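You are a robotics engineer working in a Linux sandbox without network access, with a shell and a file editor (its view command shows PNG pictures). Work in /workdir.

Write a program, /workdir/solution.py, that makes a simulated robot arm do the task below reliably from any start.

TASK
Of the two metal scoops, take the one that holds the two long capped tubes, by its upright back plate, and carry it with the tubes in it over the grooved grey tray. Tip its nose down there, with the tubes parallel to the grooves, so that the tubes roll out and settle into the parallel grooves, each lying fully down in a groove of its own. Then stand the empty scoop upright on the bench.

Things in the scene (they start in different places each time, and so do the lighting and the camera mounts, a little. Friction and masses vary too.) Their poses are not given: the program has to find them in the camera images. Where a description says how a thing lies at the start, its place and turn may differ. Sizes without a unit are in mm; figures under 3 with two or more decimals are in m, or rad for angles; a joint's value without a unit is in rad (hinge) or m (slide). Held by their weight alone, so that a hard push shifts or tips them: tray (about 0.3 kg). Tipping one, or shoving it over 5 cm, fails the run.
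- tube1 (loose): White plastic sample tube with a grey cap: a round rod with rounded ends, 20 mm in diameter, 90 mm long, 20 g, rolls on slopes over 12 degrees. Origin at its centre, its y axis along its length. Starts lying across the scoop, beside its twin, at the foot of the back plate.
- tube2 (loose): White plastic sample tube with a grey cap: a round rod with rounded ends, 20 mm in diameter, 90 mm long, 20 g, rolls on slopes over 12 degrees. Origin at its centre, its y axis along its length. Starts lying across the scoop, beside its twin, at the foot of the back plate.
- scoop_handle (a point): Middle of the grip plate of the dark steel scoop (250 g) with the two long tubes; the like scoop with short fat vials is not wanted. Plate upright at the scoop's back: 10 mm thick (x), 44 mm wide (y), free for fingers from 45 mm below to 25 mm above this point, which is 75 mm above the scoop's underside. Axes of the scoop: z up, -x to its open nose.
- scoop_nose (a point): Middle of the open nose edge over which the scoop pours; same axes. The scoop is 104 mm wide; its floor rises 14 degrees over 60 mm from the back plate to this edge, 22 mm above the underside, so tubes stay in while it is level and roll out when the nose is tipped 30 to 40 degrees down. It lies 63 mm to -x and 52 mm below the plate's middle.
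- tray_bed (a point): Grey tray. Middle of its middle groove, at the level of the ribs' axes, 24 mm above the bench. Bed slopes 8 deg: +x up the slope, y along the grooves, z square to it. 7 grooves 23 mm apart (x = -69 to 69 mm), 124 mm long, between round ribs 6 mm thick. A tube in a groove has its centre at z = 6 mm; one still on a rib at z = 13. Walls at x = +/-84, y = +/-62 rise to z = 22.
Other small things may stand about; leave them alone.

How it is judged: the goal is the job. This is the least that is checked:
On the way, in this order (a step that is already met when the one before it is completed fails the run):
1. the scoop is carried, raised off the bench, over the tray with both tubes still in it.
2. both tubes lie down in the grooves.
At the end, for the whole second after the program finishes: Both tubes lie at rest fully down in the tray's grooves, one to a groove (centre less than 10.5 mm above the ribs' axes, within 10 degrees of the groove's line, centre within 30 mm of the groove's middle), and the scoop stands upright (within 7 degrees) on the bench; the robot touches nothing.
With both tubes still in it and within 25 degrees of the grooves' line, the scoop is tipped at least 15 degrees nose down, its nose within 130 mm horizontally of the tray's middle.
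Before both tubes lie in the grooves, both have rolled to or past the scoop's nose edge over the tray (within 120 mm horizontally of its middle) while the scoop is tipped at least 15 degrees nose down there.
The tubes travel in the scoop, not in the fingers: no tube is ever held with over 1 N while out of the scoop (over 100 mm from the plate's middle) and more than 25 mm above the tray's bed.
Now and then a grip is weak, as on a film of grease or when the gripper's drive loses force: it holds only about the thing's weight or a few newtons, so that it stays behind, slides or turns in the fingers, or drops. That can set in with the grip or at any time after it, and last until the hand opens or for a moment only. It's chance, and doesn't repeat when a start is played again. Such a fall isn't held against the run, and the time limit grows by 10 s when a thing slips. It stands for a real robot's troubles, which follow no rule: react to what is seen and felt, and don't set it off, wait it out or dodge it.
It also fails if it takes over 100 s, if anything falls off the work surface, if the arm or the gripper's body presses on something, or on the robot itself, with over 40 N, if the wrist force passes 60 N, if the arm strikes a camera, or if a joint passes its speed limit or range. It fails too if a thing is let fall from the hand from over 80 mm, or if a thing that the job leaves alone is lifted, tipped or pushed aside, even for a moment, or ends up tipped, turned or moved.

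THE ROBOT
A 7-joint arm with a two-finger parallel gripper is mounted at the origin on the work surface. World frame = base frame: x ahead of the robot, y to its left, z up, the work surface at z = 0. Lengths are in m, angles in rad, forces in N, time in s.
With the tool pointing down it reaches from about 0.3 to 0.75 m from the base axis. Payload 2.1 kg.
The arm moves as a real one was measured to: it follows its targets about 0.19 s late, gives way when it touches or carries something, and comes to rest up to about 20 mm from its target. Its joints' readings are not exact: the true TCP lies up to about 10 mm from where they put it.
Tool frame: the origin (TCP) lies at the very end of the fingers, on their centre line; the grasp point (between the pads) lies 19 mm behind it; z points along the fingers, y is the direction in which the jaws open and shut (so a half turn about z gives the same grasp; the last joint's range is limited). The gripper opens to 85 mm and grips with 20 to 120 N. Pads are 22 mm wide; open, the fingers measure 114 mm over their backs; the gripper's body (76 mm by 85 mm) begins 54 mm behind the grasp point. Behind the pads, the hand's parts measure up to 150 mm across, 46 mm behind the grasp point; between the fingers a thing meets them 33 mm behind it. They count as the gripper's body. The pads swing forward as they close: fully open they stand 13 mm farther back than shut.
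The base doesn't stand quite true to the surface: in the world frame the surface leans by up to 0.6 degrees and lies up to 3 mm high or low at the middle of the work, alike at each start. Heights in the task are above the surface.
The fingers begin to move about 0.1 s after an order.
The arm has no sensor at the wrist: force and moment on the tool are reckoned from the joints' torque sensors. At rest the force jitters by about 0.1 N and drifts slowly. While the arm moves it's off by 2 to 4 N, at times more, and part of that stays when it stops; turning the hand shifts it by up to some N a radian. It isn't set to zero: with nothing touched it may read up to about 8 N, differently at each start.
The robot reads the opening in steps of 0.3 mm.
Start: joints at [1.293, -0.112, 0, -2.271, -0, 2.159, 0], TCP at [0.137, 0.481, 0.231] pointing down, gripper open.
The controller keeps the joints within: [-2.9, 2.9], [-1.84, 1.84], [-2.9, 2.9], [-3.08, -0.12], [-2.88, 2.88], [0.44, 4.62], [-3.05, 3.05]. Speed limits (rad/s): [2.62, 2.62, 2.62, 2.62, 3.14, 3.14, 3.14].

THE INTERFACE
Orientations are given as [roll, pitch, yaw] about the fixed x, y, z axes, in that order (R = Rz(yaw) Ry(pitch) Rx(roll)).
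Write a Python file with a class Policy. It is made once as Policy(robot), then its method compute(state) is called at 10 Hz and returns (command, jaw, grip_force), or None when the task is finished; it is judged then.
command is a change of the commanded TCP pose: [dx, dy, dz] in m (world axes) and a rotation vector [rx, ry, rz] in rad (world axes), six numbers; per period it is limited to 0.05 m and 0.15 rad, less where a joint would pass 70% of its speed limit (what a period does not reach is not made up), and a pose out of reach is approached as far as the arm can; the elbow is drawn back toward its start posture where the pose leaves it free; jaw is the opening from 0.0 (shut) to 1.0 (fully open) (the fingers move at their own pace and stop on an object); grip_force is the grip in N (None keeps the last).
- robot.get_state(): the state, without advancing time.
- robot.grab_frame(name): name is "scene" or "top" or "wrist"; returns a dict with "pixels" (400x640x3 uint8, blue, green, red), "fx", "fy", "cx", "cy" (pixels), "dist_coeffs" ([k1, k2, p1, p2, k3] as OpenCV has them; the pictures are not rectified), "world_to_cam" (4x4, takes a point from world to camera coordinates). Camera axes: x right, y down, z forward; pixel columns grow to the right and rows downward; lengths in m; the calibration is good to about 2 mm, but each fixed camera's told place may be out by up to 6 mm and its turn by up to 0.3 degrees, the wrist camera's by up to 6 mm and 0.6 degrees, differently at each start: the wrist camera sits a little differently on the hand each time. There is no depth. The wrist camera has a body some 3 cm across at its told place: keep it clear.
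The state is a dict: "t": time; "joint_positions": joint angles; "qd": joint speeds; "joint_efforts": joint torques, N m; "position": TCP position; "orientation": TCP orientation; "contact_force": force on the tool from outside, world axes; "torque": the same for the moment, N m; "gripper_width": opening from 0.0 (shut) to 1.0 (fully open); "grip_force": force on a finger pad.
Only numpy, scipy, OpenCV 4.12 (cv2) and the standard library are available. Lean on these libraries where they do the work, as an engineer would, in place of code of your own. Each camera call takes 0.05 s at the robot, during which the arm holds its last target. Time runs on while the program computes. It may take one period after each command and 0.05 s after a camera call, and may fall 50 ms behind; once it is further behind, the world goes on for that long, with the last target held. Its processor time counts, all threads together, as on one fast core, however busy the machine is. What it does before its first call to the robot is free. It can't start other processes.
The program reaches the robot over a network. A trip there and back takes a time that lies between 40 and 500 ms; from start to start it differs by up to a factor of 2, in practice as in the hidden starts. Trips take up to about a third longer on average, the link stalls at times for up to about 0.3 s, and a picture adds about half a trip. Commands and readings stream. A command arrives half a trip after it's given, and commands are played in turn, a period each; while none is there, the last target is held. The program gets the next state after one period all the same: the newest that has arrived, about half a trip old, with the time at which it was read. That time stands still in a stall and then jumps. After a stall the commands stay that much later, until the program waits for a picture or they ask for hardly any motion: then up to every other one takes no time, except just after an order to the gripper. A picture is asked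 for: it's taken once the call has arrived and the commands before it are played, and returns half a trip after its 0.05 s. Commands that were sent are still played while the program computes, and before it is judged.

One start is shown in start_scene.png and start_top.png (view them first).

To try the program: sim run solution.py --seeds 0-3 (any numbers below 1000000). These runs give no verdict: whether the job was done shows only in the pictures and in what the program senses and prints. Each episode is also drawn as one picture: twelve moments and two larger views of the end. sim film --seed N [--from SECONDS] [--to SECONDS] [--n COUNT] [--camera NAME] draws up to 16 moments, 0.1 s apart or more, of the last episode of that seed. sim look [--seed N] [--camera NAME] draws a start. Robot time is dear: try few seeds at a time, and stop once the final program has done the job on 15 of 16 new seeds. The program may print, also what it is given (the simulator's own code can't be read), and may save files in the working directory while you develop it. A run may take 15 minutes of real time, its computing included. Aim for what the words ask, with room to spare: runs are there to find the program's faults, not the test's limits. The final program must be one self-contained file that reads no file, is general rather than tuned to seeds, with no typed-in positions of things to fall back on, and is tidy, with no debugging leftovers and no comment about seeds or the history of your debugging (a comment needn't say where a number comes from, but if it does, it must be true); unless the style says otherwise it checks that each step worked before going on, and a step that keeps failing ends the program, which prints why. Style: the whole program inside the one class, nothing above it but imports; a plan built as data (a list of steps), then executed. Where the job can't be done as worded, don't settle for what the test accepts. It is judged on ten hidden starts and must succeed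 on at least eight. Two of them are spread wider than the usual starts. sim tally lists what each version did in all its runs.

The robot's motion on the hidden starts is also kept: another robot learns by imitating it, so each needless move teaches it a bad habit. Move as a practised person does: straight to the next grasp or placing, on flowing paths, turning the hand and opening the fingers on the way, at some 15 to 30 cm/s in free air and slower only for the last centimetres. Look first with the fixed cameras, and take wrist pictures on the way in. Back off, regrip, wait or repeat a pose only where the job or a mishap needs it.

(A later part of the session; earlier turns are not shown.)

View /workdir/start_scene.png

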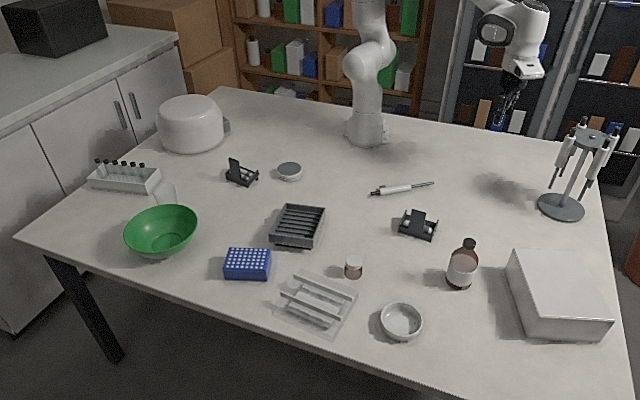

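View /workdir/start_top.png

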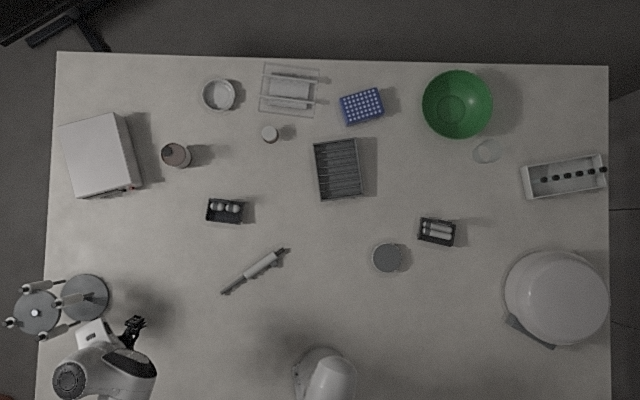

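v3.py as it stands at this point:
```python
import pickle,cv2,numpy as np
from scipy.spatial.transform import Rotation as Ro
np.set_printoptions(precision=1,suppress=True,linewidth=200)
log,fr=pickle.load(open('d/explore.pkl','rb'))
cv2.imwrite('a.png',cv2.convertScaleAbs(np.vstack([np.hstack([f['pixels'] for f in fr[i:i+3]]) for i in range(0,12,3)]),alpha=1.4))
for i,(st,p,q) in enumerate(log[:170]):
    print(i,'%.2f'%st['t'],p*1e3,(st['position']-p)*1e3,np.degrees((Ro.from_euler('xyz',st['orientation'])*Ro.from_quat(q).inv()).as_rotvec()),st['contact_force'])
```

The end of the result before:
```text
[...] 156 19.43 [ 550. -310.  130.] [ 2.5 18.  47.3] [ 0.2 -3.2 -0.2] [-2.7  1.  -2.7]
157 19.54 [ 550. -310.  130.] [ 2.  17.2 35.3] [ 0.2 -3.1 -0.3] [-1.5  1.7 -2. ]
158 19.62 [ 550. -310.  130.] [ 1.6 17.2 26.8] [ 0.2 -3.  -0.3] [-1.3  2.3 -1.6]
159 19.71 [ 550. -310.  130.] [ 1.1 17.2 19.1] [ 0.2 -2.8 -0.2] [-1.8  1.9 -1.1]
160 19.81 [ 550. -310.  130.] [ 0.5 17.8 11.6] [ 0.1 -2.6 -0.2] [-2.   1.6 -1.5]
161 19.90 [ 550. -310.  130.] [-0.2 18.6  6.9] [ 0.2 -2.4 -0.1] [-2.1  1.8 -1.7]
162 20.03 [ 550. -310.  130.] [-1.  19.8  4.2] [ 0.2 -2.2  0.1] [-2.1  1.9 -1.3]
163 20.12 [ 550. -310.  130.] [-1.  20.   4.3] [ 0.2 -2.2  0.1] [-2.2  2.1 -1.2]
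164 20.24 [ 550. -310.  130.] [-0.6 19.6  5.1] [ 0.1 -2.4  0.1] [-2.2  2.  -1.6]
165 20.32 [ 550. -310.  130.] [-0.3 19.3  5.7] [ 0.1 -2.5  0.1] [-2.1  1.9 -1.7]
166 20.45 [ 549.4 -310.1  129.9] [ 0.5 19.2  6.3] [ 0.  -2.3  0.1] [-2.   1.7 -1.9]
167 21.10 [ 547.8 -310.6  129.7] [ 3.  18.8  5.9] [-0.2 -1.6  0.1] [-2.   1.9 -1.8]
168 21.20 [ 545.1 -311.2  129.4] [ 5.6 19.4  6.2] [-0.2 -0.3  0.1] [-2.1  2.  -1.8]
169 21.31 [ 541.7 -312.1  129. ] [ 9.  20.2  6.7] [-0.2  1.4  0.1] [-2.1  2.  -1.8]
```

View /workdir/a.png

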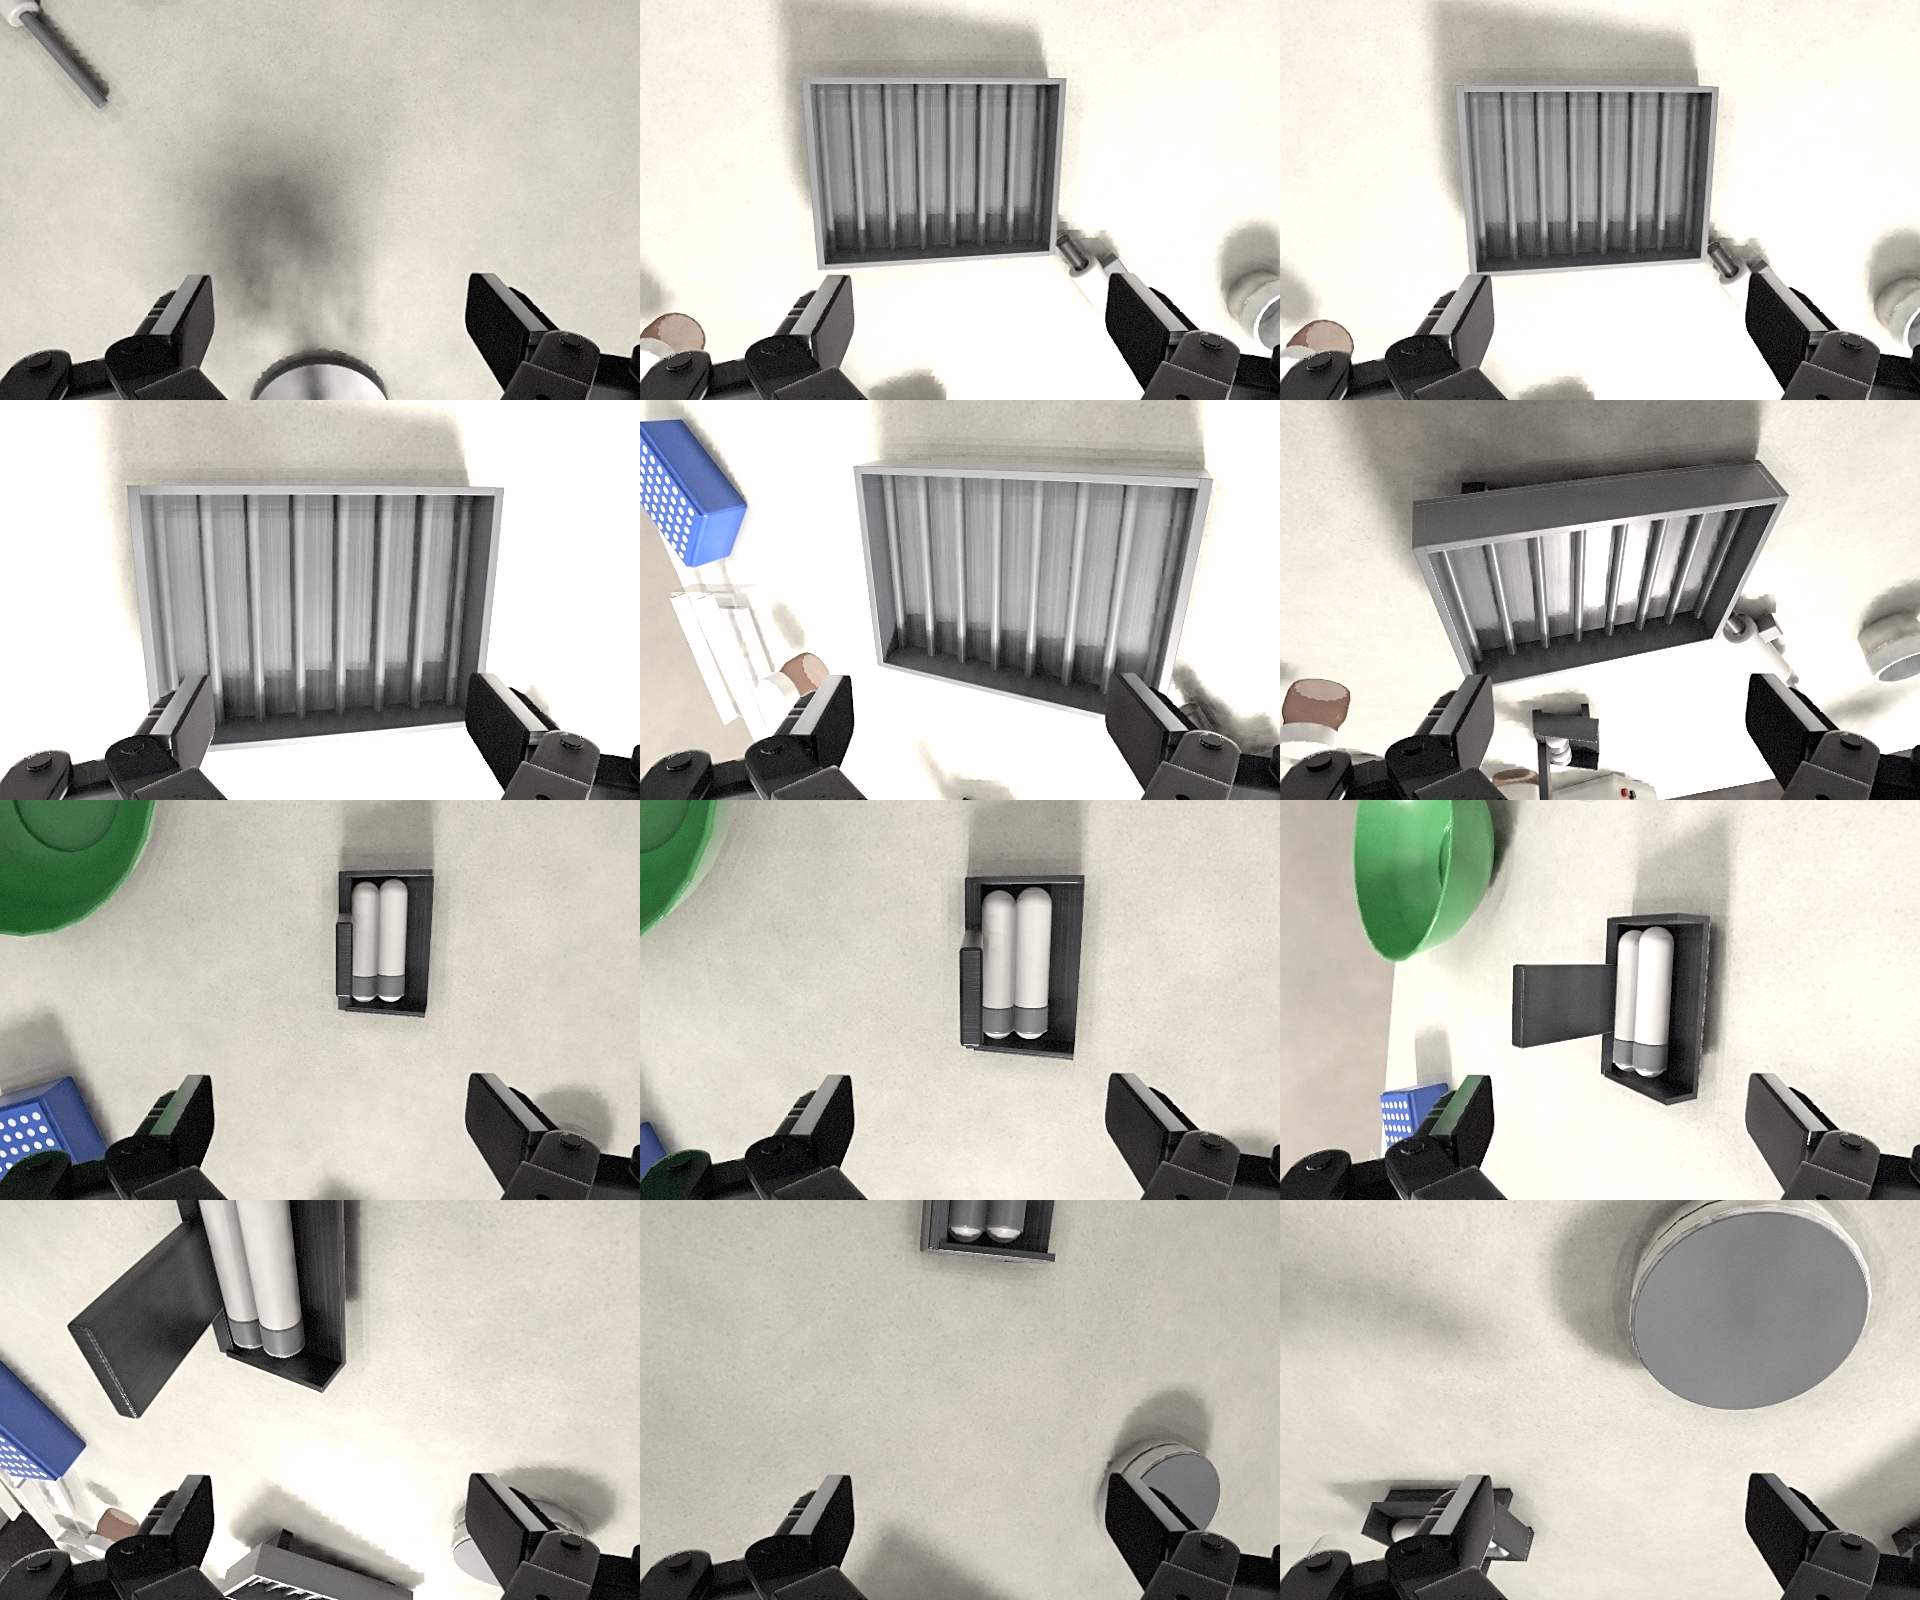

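```bash
cd /workdir; cat > v3.py <<'E'
import pickle,cv2,numpy as np
from scipy.spatial.transform import Rotation as Ro
np.set_printoptions(precision=2,suppress=True,linewidth=200)
log,fr=pickle.load(open('d/explore.pkl','rb'))
for i,(st,p,q) in enumerate(log):
    if 55<i<115 and i%2==0 or i%8==0: print(i,'%.2f'%st['t'],((st['position']-p)*1e3).round(),np.degrees((Ro.from_euler('xyz',st['orientation'])*Ro.from_quat(q).inv()).as_rotvec()).round(1),st['joint_positions'],st['qd'])
for f in fr:
    st=f['st'];T=np.eye(4);T[:3,:3]=Ro.from_euler('xyz',st['orientation']).as_matrix();T[:3,3]=st['position']
    print((np.linalg.inv(T)@np.linalg.inv(f['world_to_cam']))[:3,3]*1e3,st['t'], list(f.keys()))
g=lambda i,x,y:cv2.resize(((fr[i]['pixels'][y:y+260,x:x+260]/255.)**.5*255).astype('u1'),None,fx=3,fy=3,interpolation=cv2.INTER_CUBIC)
cv2.imwrite('a.png',np.vstack([np.hstack([g(7,260,40),g(8,210,70)]),np.hstack([g(9,110,0),g(11,30,140)])]))
E
python3 v3.py
```

View /workdir/a.png

View /workdir/pics/film_9_0.png

```text
0 0.00 [-1.  2.  0.] [-0.  0. -0.] [ 1.29 -0.11  0.   -2.27 -0.    2.16  0.  ] [-0.  0. -0. -0.  0.  0.  0.]
8 1.19 [-85. 112.   4.] [-0.6  0.3 -1. ] [ 1.29 -0.11 -0.02 -2.28 -0.    2.16 -0.01] [-0.05 -0.06 -0.12 -0.13 -0.    0.   -0.15]
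16 1.94 [-120.  163.    9.] [-1.2  1.1 -1.7] [ 1.12 -0.3  -0.2  -2.5  -0.07  2.17 -0.31] [-0.37 -0.26 -0.33 -0.27 -0.18  0.03 -0.56]
24 2.74 [-69.  79.   5.] [ 0.9  1.  -1.5] [ 0.81 -0.36 -0.44 -2.56 -0.16  2.22 -0.79] [-0.34  0.11 -0.24  0.09  0.    0.08 -0.59]
32 4.18 [-8. -0. -1.] [-0.1  0.5 -0.8] [ 0.63 -0.22 -0.45 -2.45 -0.12  2.24 -1.04] [-0.15  0.01  0.15  0.    0.04  0.   -0.03]
40 5.54 [-8. -1. 44.] [-0.3  0.6 -0.8] [ 0.5  -0.21 -0.33 -2.45 -0.09  2.24 -1.06] [-0.  0.  0.  0.  0. -0. -0.]
48 6.37 [-3.  0. 29.] [-0.4  0.6 -0.8] [ 0.44 -0.08 -0.28 -2.5  -0.04  2.41 -1.1 ] [-0.08  0.28  0.08 -0.09  0.09  0.34 -0.07]
56 7.17 [-2. -1. -1.] [-0.7  1.3 -0.8] [ 0.38 -0.01 -0.21 -2.51 -0.02  2.49 -1.12] [-0.07  0.    0.07  0.    0.   -0.   -0.  ]
58 7.93 [ 3. -1. -2.] [-0.6  4.5 -0.8] [ 0.34 -0.01 -0.18 -2.51 -0.02  2.49 -1.12] [-0.  0.  0. -0. -0.  0. -0.]
60 8.10 [12. -1. -3.] [-0.6  9.9 -0.8] [ 0.34 -0.01 -0.18 -2.51 -0.02  2.49 -1.12] [-0. -0.  0. -0. -0.  0. -0.]
62 8.32 [24. -0. -5.] [-0.4 16.  -0.8] [ 0.34 -0.01 -0.17 -2.51 -0.02  2.5  -1.12] [-0.04 -0.    0.05 -0.07 -0.    0.21  0.  ]
64 8.53 [ 36.   2. -12.] [ 0.1 20.1 -0.4] [ 0.33 -0.02 -0.16 -2.56 -0.02  2.58 -1.12] [-0.06 -0.14  0.08 -0.36 -0.09  0.56 -0.  ]
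66 8.74 [ 40.   1. -15.] [-0.2 20.7  0.6] [ 0.3  -0.07 -0.14 -2.66 -0.08  2.73 -1.08] [-0.18 -0.31  0.15 -0.59 -0.5   0.8   0.4 ]
68 8.93 [ 37.   1. -14.] [-0.3 19.7  0.7] [ 0.26 -0.13 -0.1  -2.77 -0.19  2.87 -0.99] [-0.39 -0.29  0.31 -0.55 -0.7   0.75  0.59]
70 9.13 [30.  3. -9.] [-0.2 14.3  1. ] [ 0.09 -0.18  0.04 -2.89 -0.4   3.06 -0.81] [-1.32 -0.22  1.12 -0.51 -1.15  0.95  1.02]
72 9.32 [19.  8. -4.] [1.1 8.6 1.1] [-0.22 -0.23  0.32 -2.97 -0.54  3.23 -0.66] [-1.7  -0.26  1.7  -0.39 -0.22  0.89  0.42]
74 9.53 [11. 12.  0.] [1.8 3.8 1.4] [-0.54 -0.29  0.65 -3.04 -0.57  3.4  -0.59] [-1.48 -0.35  1.41 -0.21 -0.62  0.73  0.69]
76 9.71 [14. 10.  6.] [1.5 1.5 0.9] [-0.73 -0.34  0.82 -3.04 -0.67  3.47 -0.48] [-0.66 -0.19  0.56  0.15 -0.33  0.12  0.39]
78 9.93 [20.  6.  9.] [0.8 0.8 0.4] [-0.79 -0.36  0.88 -3.03 -0.69  3.48 -0.44] [-0.07 -0.    0.06  0.01 -0.02  0.    0.01]
80 10.12 [20.  5.  8.] [0.7 0.8 0.4] [-0.8  -0.36  0.88 -3.03 -0.69  3.48 -0.44] [-0.01 -0.    0.01  0.   -0.    0.    0.  ]
82 10.91 [19.  7.  8.] [-0.4 -0.1  0.1] [-0.8  -0.36  0.88 -3.03 -0.69  3.48 -0.44] [-0. -0. -0.  0. -0. -0.  0.]
84 11.11 [16. 13.  8.] [-3.3 -2.7 -0.8] [-0.8  -0.36  0.88 -3.03 -0.69  3.48 -0.44] [-0.  0.  0.  0. -0.  0.  0.]
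86 11.31 [12. 21.  8.] [-7.6 -6.4 -2.2] [-0.8  -0.36  0.88 -3.03 -0.69  3.48 -0.44] [-0.   -0.    0.    0.   -0.    0.    0.01]
88 11.47 [ 7. 31.  9.] [-12.8 -11.1  -3.8] [-0.8  -0.36  0.87 -3.02 -0.71  3.48 -0.44] [ 0.02  0.04 -0.3   0.08 -0.43  0.    0.15]
90 11.70 [-7. 32. 11.] [-16.3 -14.7  -4.2] [-0.73 -0.32  0.66 -3.   -0.97  3.47 -0.34] [ 0.56  0.29 -1.38  0.06 -1.76 -0.    0.83]
92 11.88 [-28.  42.   8.] [-18.4 -17.   -4.7] [-0.62 -0.26  0.43 -2.95 -1.33  3.47 -0.11] [ 0.51  0.39 -0.99  0.53 -2.14 -0.    1.67]
94 12.11 [-33.  50.   8.] [-20.5 -18.3  -5.3] [-0.58 -0.15  0.33 -2.78 -1.82  3.49  0.34] [-0.04  0.52 -0.03  0.9  -1.99  0.3   1.98]
96 12.28 [-28.  54.  13.] [-21.1 -19.2  -5.7] [-0.59 -0.05  0.33 -2.62 -2.1   3.56  0.62] [-0.01  0.67 -0.14  0.91 -1.26  0.59  1.21]
98 12.51 [-19.  44.  16.] [-17.  -16.4  -5.5] [-0.58  0.11  0.26 -2.43 -2.29  3.72  0.78] [ 0.1   0.73 -0.42  0.76 -0.47  0.74  0.31]
100 12.71 [-13.  33.  13.] [-12.1 -12.7  -4.7] [-0.55  0.25  0.18 -2.29 -2.35  3.87  0.82] [ 0.21  0.67 -0.41  0.67 -0.18  0.69  0.12]
102 12.91 [-8. 25.  9.] [-7.  -8.6 -3.4] [-0.5   0.37  0.1  -2.16 -2.37  4.    0.84] [ 0.23  0.53 -0.33  0.56 -0.04  0.58  0.07]
104 13.08 [-4. 21.  7.] [-3.8 -6.  -2.4] [-0.47  0.45  0.05 -2.08 -2.37  4.09  0.85] [ 0.2   0.38 -0.27  0.4   0.    0.41  0.03]
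106 13.31 [-2. 17.  2.] [-2.1 -4.1 -1.3] [-0.43  0.51 -0.   -2.02 -2.37  4.15  0.85] [ 0.18  0.13 -0.19  0.15  0.    0.15 -0.  ]
108 13.51 [-3. 16.  1.] [-2.3 -3.4 -0.7] [-0.39  0.52 -0.04 -2.   -2.37  4.17  0.85] [ 0.16 -0.   -0.16  0.02  0.01  0.06 -0.  ]
110 13.65 [-3. 16.  1.] [-2.4 -3.2 -0.6] [-0.37  0.52 -0.06 -2.   -2.37  4.18  0.85] [ 0.15  0.   -0.16  0.01  0.05  0.05  0.  ]
112 14.47 [-4. 22.  1.] [-2.1 -2.2 -1.9] [-0.29  0.52 -0.15 -2.   -2.33  4.2   0.85] [ 0.01  0.   -0.01  0.    0.    0.    0.  ]
114 14.63 [-9. 37. -3.] [-0.1 -1.8 -3.2] [-0.29  0.52 -0.15 -2.   -2.33  4.2   0.85] [ 0. -0. -0. -0. -0.  0. -0.]
120 15.26 [-32. 109. -19.] [  9.8  -0.2 -10.1] [-0.25  0.53 -0.21 -1.96 -2.34  4.23  0.85] [ 0.11  0.03 -0.2   0.26 -0.14  0.12 -0.  ]
128 16.06 [-44. 139. -24.] [ 14.8  -0.3 -12.1] [-0.18  0.62 -0.39 -1.6  -2.52  4.36  0.82] [ 0.02  0.21 -0.22  0.6  -0.23  0.19 -0.12]
136 16.86 [-16.  68.  -6.] [ 5.9 -2.6 -4.6] [-0.23  0.83 -0.5  -1.08 -2.65  4.48  0.71] [-0.17  0.29 -0.05  0.65 -0.07  0.16 -0.12]
144 17.67 [ 3. 24.  2.] [ 0.5 -3.6 -0.1] [-0.31  0.98 -0.51 -0.76 -2.67  4.57  0.68] [-0.    0.02  0.    0.05 -0.    0.01 -0.  ]
152 19.03 [ 4. 24. 56.] [ 0.4 -3.6 -0. ] [-0.31  0.99 -0.51 -0.75 -2.68  4.57  0.68] [-0.    0.02  0.   -0.   -0.01  0.   -0.  ]
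160 19.81 [ 0. 18. 12.] [ 0.1 -2.6 -0.2] [-0.3   1.01 -0.5  -0.87 -2.68  4.45  0.65] [ 0.04  0.02 -0.   -0.14  0.   -0.12 -0.04]
168 21.20 [ 6. 19.  6.] [-0.2 -0.3  0.1] [-0.25  1.02 -0.59 -0.91 -2.6   4.44  0.61] [ 0. -0. -0. -0.  0.  0. -0.]
176 21.99 [43. 20. -1.] [-0.9 15.3  0.8] [-0.21  0.92 -0.64 -1.15 -2.51  4.27  0.46] [ 0.08 -0.47 -0.07 -0.87  0.27 -0.55 -0.53]
184 22.80 [35. 19.  0.] [ 0.4 11.5  0.9] [-0.37  0.53 -0.53 -1.88 -2.09  3.87 -0.27] [-0.58 -0.32  0.46 -0.75  0.98 -0.31 -1.39]
192 23.53 [ 3. 15. -8.] [ 0.  -1.5  0.3] [-0.74  0.43 -0.28 -2.28 -1.52  3.83 -1.09] [-0.22 -0.04  0.21 -0.12  0.1   0.   -0.2 ]
200 25.05 [ 1. 26. -1.] [-3.  -7.6 -1.1] [-0.91  0.42 -0.11 -2.3  -1.52  3.81 -1.12] [-0. -0.  0. -0. -0.  0.  0.]
208 25.84 [-26.  47.  10.] [-14.5 -17.1  -5.4] [-0.85  0.47 -0.15 -2.01 -2.    3.87 -0.56] [ 0.42  0.35 -0.38  0.86 -0.75  0.51  1.16]
216 26.63 [-41.  67. -13.] [-10.2 -13.2  -5.7] [-0.72  1.   -0.3  -1.13 -2.34  4.49  0.14] [-0.46  0.8   1.19  1.17 -1.32  0.46  0.9 ]
224 27.43 [-46.  96. -18.] [ -7.  -10.7  -1.9] [-0.92  1.18  0.26 -0.8  -2.85  4.61  0.45] [ 0.   -0.    0.02 -0.12 -0.    0.    0.03]
232 28.93 [-51. 105. -24.] [-4.5 -9.8 -1.7] [-0.92  1.18  0.26 -0.84 -2.85  4.62  0.46] [-0. -0. -0.  0. -0. -0.  0.]
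240 29.73 [-75.  80. -32.] [  8.3 -16.9  -2.6] [-0.9   1.17  0.25 -0.85 -2.85  4.62  0.47] [ 0.21 -0.11 -0.16 -0.07  0.    0.    0.1 ]
248 30.49 [-83.  78. -33.] [ 13.6 -17.9   0.3] [-0.58  1.06 -0.02 -0.88 -2.86  4.6   0.61] [ 0.5  -0.07 -0.4  -0.   -0.   -0.    0.21]
256 31.32 [-74. 104. -28.] [  4.9 -13.9   4.6] [-0.21  1.06 -0.36 -0.86 -2.86  4.61  0.77] [ 0.43  0.03 -0.39 -0.    0.    0.02  0.16]
264 32.10 [-73. 121. -28.] [ -1.9 -10.3   6.9] [-0.06  1.08 -0.5  -0.88 -2.86  4.61  0.81] [-0.    0.   -0.03 -0.01 -0.    0.    0.  ]
272 33.52 [-58. 120. -24.] [-4.3 -5.6 17.4] [-0.06  1.08 -0.51 -0.89 -2.86  4.61  0.82] [ 0.   -0.   -0.01 -0.03 -0.    0.    0.05]
280 34.33 [-34. 114. -22.] [-10.6   5.1  32. ] [-0.04  0.93 -0.54 -1.18 -2.79  4.45  0.96] [ 0.07 -0.35 -0.16 -0.67  0.26 -0.38  0.22]
288 35.11 [-29. 111. -20.] [-14.   12.7  33.1] [ 0.07  0.65 -0.74 -1.77 -2.52  4.11  1.1 ] [ 0.11 -0.41 -0.23 -0.78  0.35 -0.5   0.16]
296 35.91 [-46. 114. -25.] [-12.   14.8  20.6] [ 0.09  0.29 -0.85 -2.35 -2.22  3.68  1.16] [-0.1  -0.45 -0.   -0.64  0.5  -0.54 -0.  ]
304 36.70 [-58. 117. -26.] [-8.6  7.8  2.3] [-0.14  0.01 -0.66 -2.9  -0.95  3.46  0.1 ] [-0.28 -0.18  0.49 -0.42  1.26 -0.   -0.99]
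[ -67.37    6.42 -142.56] 0.35 ['pixels', 'fx', 'fy', 'cx', 'cy', 'dist_coeffs', 'world_to_cam', 'st']
[ -61.77   -3.   -144.25] 3.4583 ['pixels', 'fx', 'fy', 'cx', 'cy', 'dist_coeffs', 'world_to_cam', 'st']
[ -67.36    6.38 -142.6 ] 5.175 ['pixels', 'fx', 'fy', 'cx', 'cy', 'dist_coeffs', 'world_to_cam', 'st']
[ -67.35    6.42 -142.58] 7.7167 ['pixels', 'fx', 'fy', 'cx', 'cy', 'dist_coeffs', 'world_to_cam', 'st']
[ -67.37    6.42 -142.57] 10.8083 ['pixels', 'fx', 'fy', 'cx', 'cy', 'dist_coeffs', 'world_to_cam', 'st']
[ -67.77    6.45 -142.24] 14.3167 ['pixels', 'fx', 'fy', 'cx', 'cy', 'dist_coeffs', 'world_to_cam', 'st']
[ -67.37    6.41 -142.63] 18.375 ['pixels', 'fx', 'fy', 'cx', 'cy', 'dist_coeffs', 'world_to_cam', 'st']
[ -67.28    6.32 -142.78] 20.975 ['pixels', 'fx', 'fy', 'cx', 'cy', 'dist_coeffs', 'world_to_cam', 'st']
[ -67.24    6.4  -142.44] 24.6417 ['pixels', 'fx', 'fy', 'cx', 'cy', 'dist_coeffs', 'world_to_cam', 'st']
[ -67.37    6.43 -142.57] 28.825 ['pixels', 'fx', 'fy', 'cx', 'cy', 'dist_coeffs', 'world_to_cam', 'st']
[ -67.38    6.42 -142.57] 32.8667 ['pixels', 'fx', 'fy', 'cx', 'cy', 'dist_coeffs', 'world_to_cam', 'st']
[ -67.34    6.34 -142.54] 37.9667 ['pixels', 'fx', 'fy', 'cx', 'cy', 'dist_coeffs', 'world_to_cam', 'st']
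```

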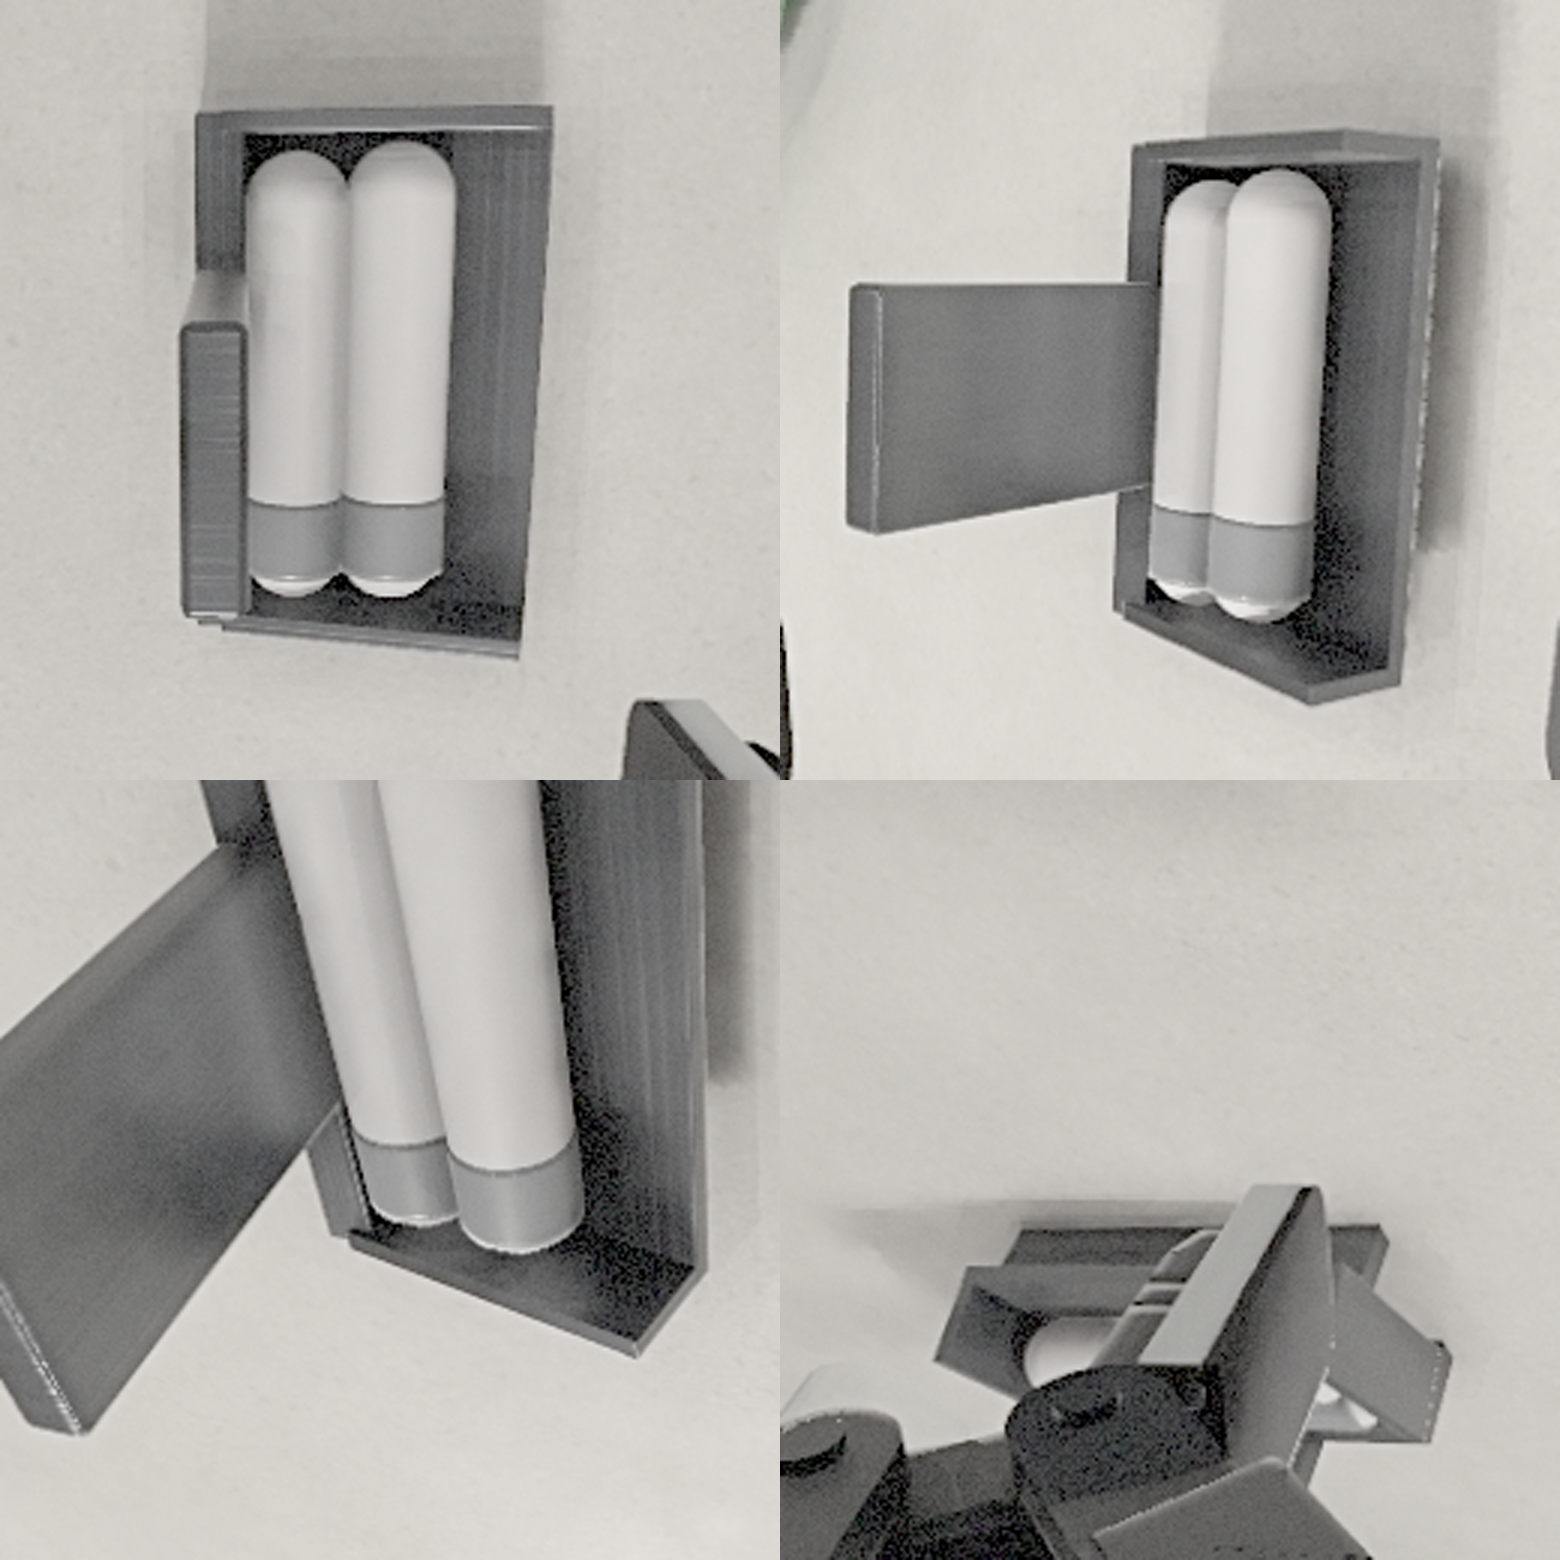

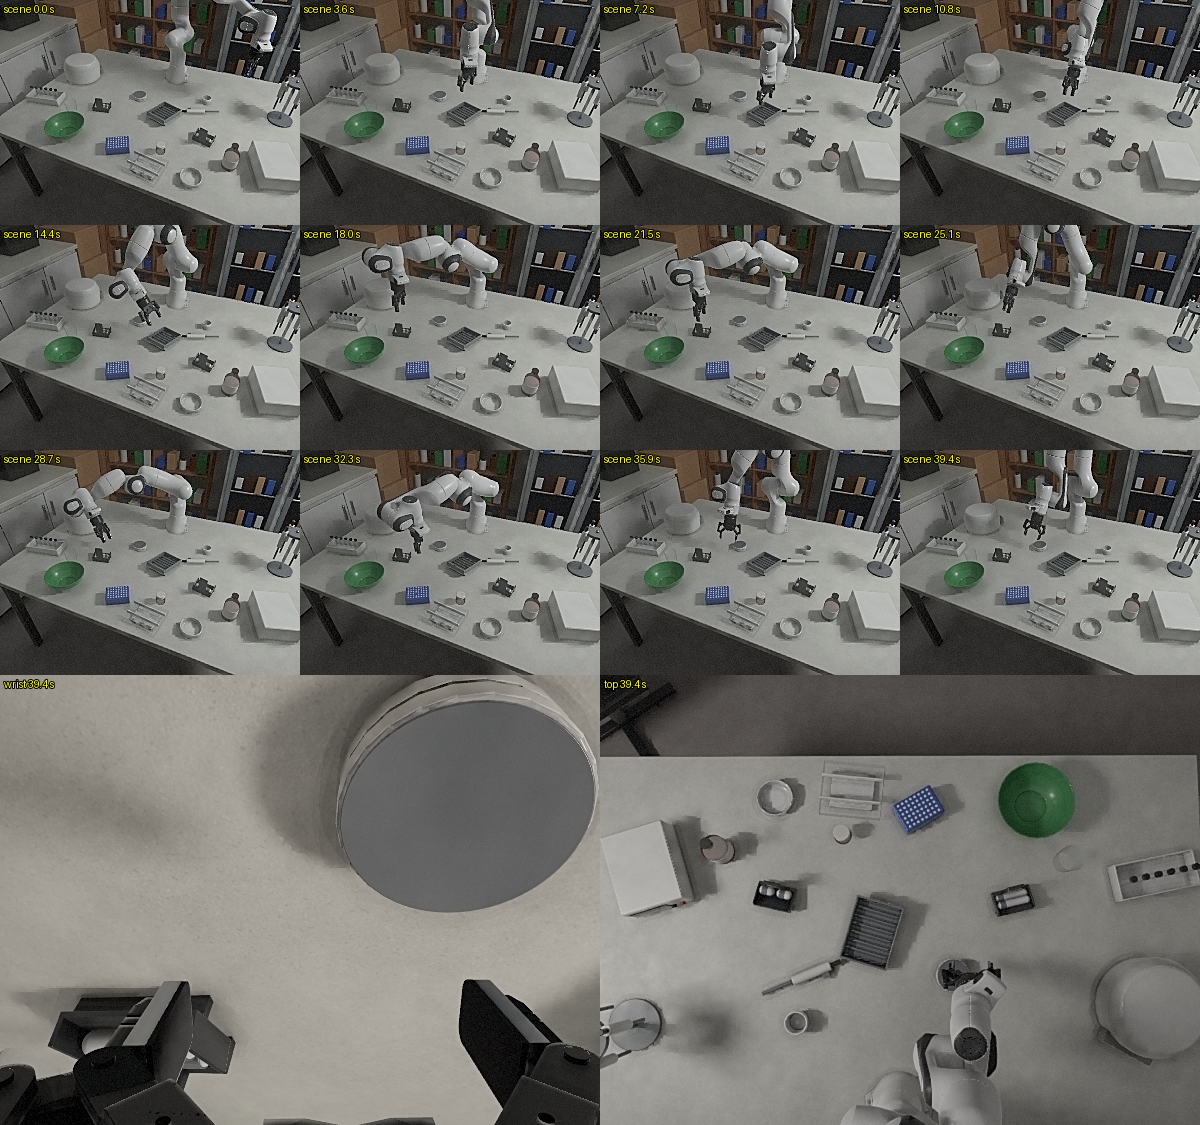

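```bash
cd /workdir; cat > geo.py <<'E'
import pickle,cv2,numpy as np
from scipy.spatial.transform import Rotation as Ro
from scipy.optimize import least_squares
np.set_printoptions(precision=2,suppress=True,linewidth=200)
log,fr=pickle.load(open('d/explore.pkl','rb'))
off={7:(260,40,0,0),8:(210,70,780,0),9:(110,0,0,780),11:(30,140,780,780)}
def pts(g):
    h,w,fx,fz,bx,bz,nx,nz,ax,aw,ws=g
    return dict(p1=(5,-22,100),p2=(-5,-22,100),p3=(5,22,100),p4=(-5,22,100),bm=(5,-w,h),bp=(5,w,h),ftm=(fx,-ws,fz),ftp=(fx,ws,fz),btp=(bx,ws,bz),fbm=(nx,-ws,nz),fbp=(nx,ws,nz),ap=(ax,aw,0),am=(ax,-aw,0))
obs={7:dict(p1=(180,323),p2=(246,323),p3=(183,615),p4=(249,615),bm=(197,114),bp=(197,622),ftp=(519,659),btp=(223,629)),
8:dict(p1=(850,284),p2=(880,286),p3=(846,524),p4=(878,534),bm=(1131,144),bp=(1113,609),ftm=(1345,129),fbm=(1438,140),ftp=(1310,704),fbp=(1400,685),btp=(1125,617)),
9:dict(p4=(85,1435),bp=(331,1235),btp=(350,1246),ftp=(636,1357),fbp=(708,1270)),
11:dict(fbm=(968,1267),ftm=(935,1360),am=(1022,1224),ap=(1383,1225))}
def proj(f,P):
    W=f['world_to_cam'];c=P@W[:3,:3].T+W[:3,3];x=c[...,:2]/c[...,2:];x=x*(1+f['dist_coeffs'][0]*(x**2).sum(-1,keepdims=True))
    return x*f['fx']+[f['cx'],f['cy']]
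def world(x,k,P):
    d=x[15+6*k:21+6*k]
    return (Ro.from_rotvec(d[3:]*.003)*Ro.from_euler('z',x[14])).apply(np.array(P,float))/1e3+(x[11:14]+d[:3])/1e3
def res(x):
    p=pts(x[:11]);r=[x[15:]/3]
    for k,(i,o) in enumerate(obs.items()):
        if i==11: continue
        a,b,c,d=off[i]
        for n,uv in o.items(): r.append((proj(fr[i],world(x,k,p[n]))-((np.array(uv)-[c,d]+.5)/3-.5+[a,b]))*2)
    return np.concatenate(r)
x=np.r_[30,52,-65,45,0,30,-63,20,-50,52,52,555,-315,0,.22,np.zeros(24)]
s=least_squares(res,x);x=s.x;print(x,s.fun)
p=pts(x[:11])
for n in p: print(n,(proj(fr[11],world(x,3,p[n]))-[30,140]+.5)*3+780)
for ax in (-30,-40,-50,-60):
  for z in (0,5):print(ax,z,[((proj(fr[11],world(x,3,(ax,y,z)))-[30,140]+.5)*3+780) for y in (-52,52)])
g=lambda im:cv2.resize(((im/255.)**.6*255).astype('u1'),None,fx=2.5,fy=2.5,interpolation=cv2.INTER_CUBIC)
cv2.imwrite('a.png',np.vstack([g(fr[3]['pixels']),g(fr[5]['pixels'])]))
E
python3 geo.py
```

View /workdir/a.png

```text
[  24.33   52.66  -59.71   41.55   -0.34   26.43  -65.84   18.53 2765.78 5857.31   52.84  557.83 -306.11   -1.16    0.24   -2.97   -3.04    0.57    0.56    3.28   -2.27    4.33    4.2    -1.29
   -0.12    0.71    1.41   -1.36   -1.16    0.72    0.67    3.77    0.86   -0.      0.     -0.      0.     -0.      0.  ] [-0.99 -1.01  0.19  0.19  1.09 -0.76  1.44  1.4  -0.43 -0.04  0.24  0.47 -0.45 -0.39  0.24  0.22  1.26  0.29 -0.    0.   -0.    0.   -0.    0.   -0.57  0.27  2.38  0.14 -1.   -0.35 -0.72  0.05 -1.06
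  0.24  0.61  0.93  0.3  -0.59 -0.19 -0.66 -1.08 -0.11  1.97  0.58 -0.98  0.06  0.15  0.19  0.87  0.09 -0.02 -0.04 -0.31 -0.26  0.05 -0.59 -0.35  0.52  0.25 -0.43 -0.46 -0.16  0.22  0.15 -0.87 -0.33
  0.49  0.31  0.2  -0.37 -0.19  0.2 ]
p1 [1056.42 1667.6 ]
p2 [1033.91 1651.07]
p3 [1220.3  1685.92]
p4 [1200.46 1669.27]
bm [1086.42 1375.82]
bp [1431.52 1385.25]
ftm [ 921.17 1296.35]
ftp [1314.83 1300.54]
btp [1423.27 1381.78]
fbm [ 956.05 1203.37]
fbp [1337.2  1197.06]
ap [-50713.44 -13801.71]
am [  58.6  1737.69]
-30 0 [array([1064.76, 1229.77]), array([1408.98, 1226.08])]
-30 5 [array([1056.46, 1244.7 ]), array([1403.63, 1242.41])]
-40 0 [array([1046.29, 1207.47]), array([1395.56, 1201.73])]
-40 5 [array([1037.64, 1222.45]), array([1389.94, 1218.12])]
-50 0 [array([1027.16, 1184.32]), array([1381.6 , 1176.35])]
-50 5 [array([1018.15, 1199.35]), array([1375.7, 1192.8])]
-60 0 [array([1007.36, 1160.29]), array([1367.06, 1149.88])]
-60 5 [array([ 997.96, 1175.35]), array([1360.85, 1166.37])]
```

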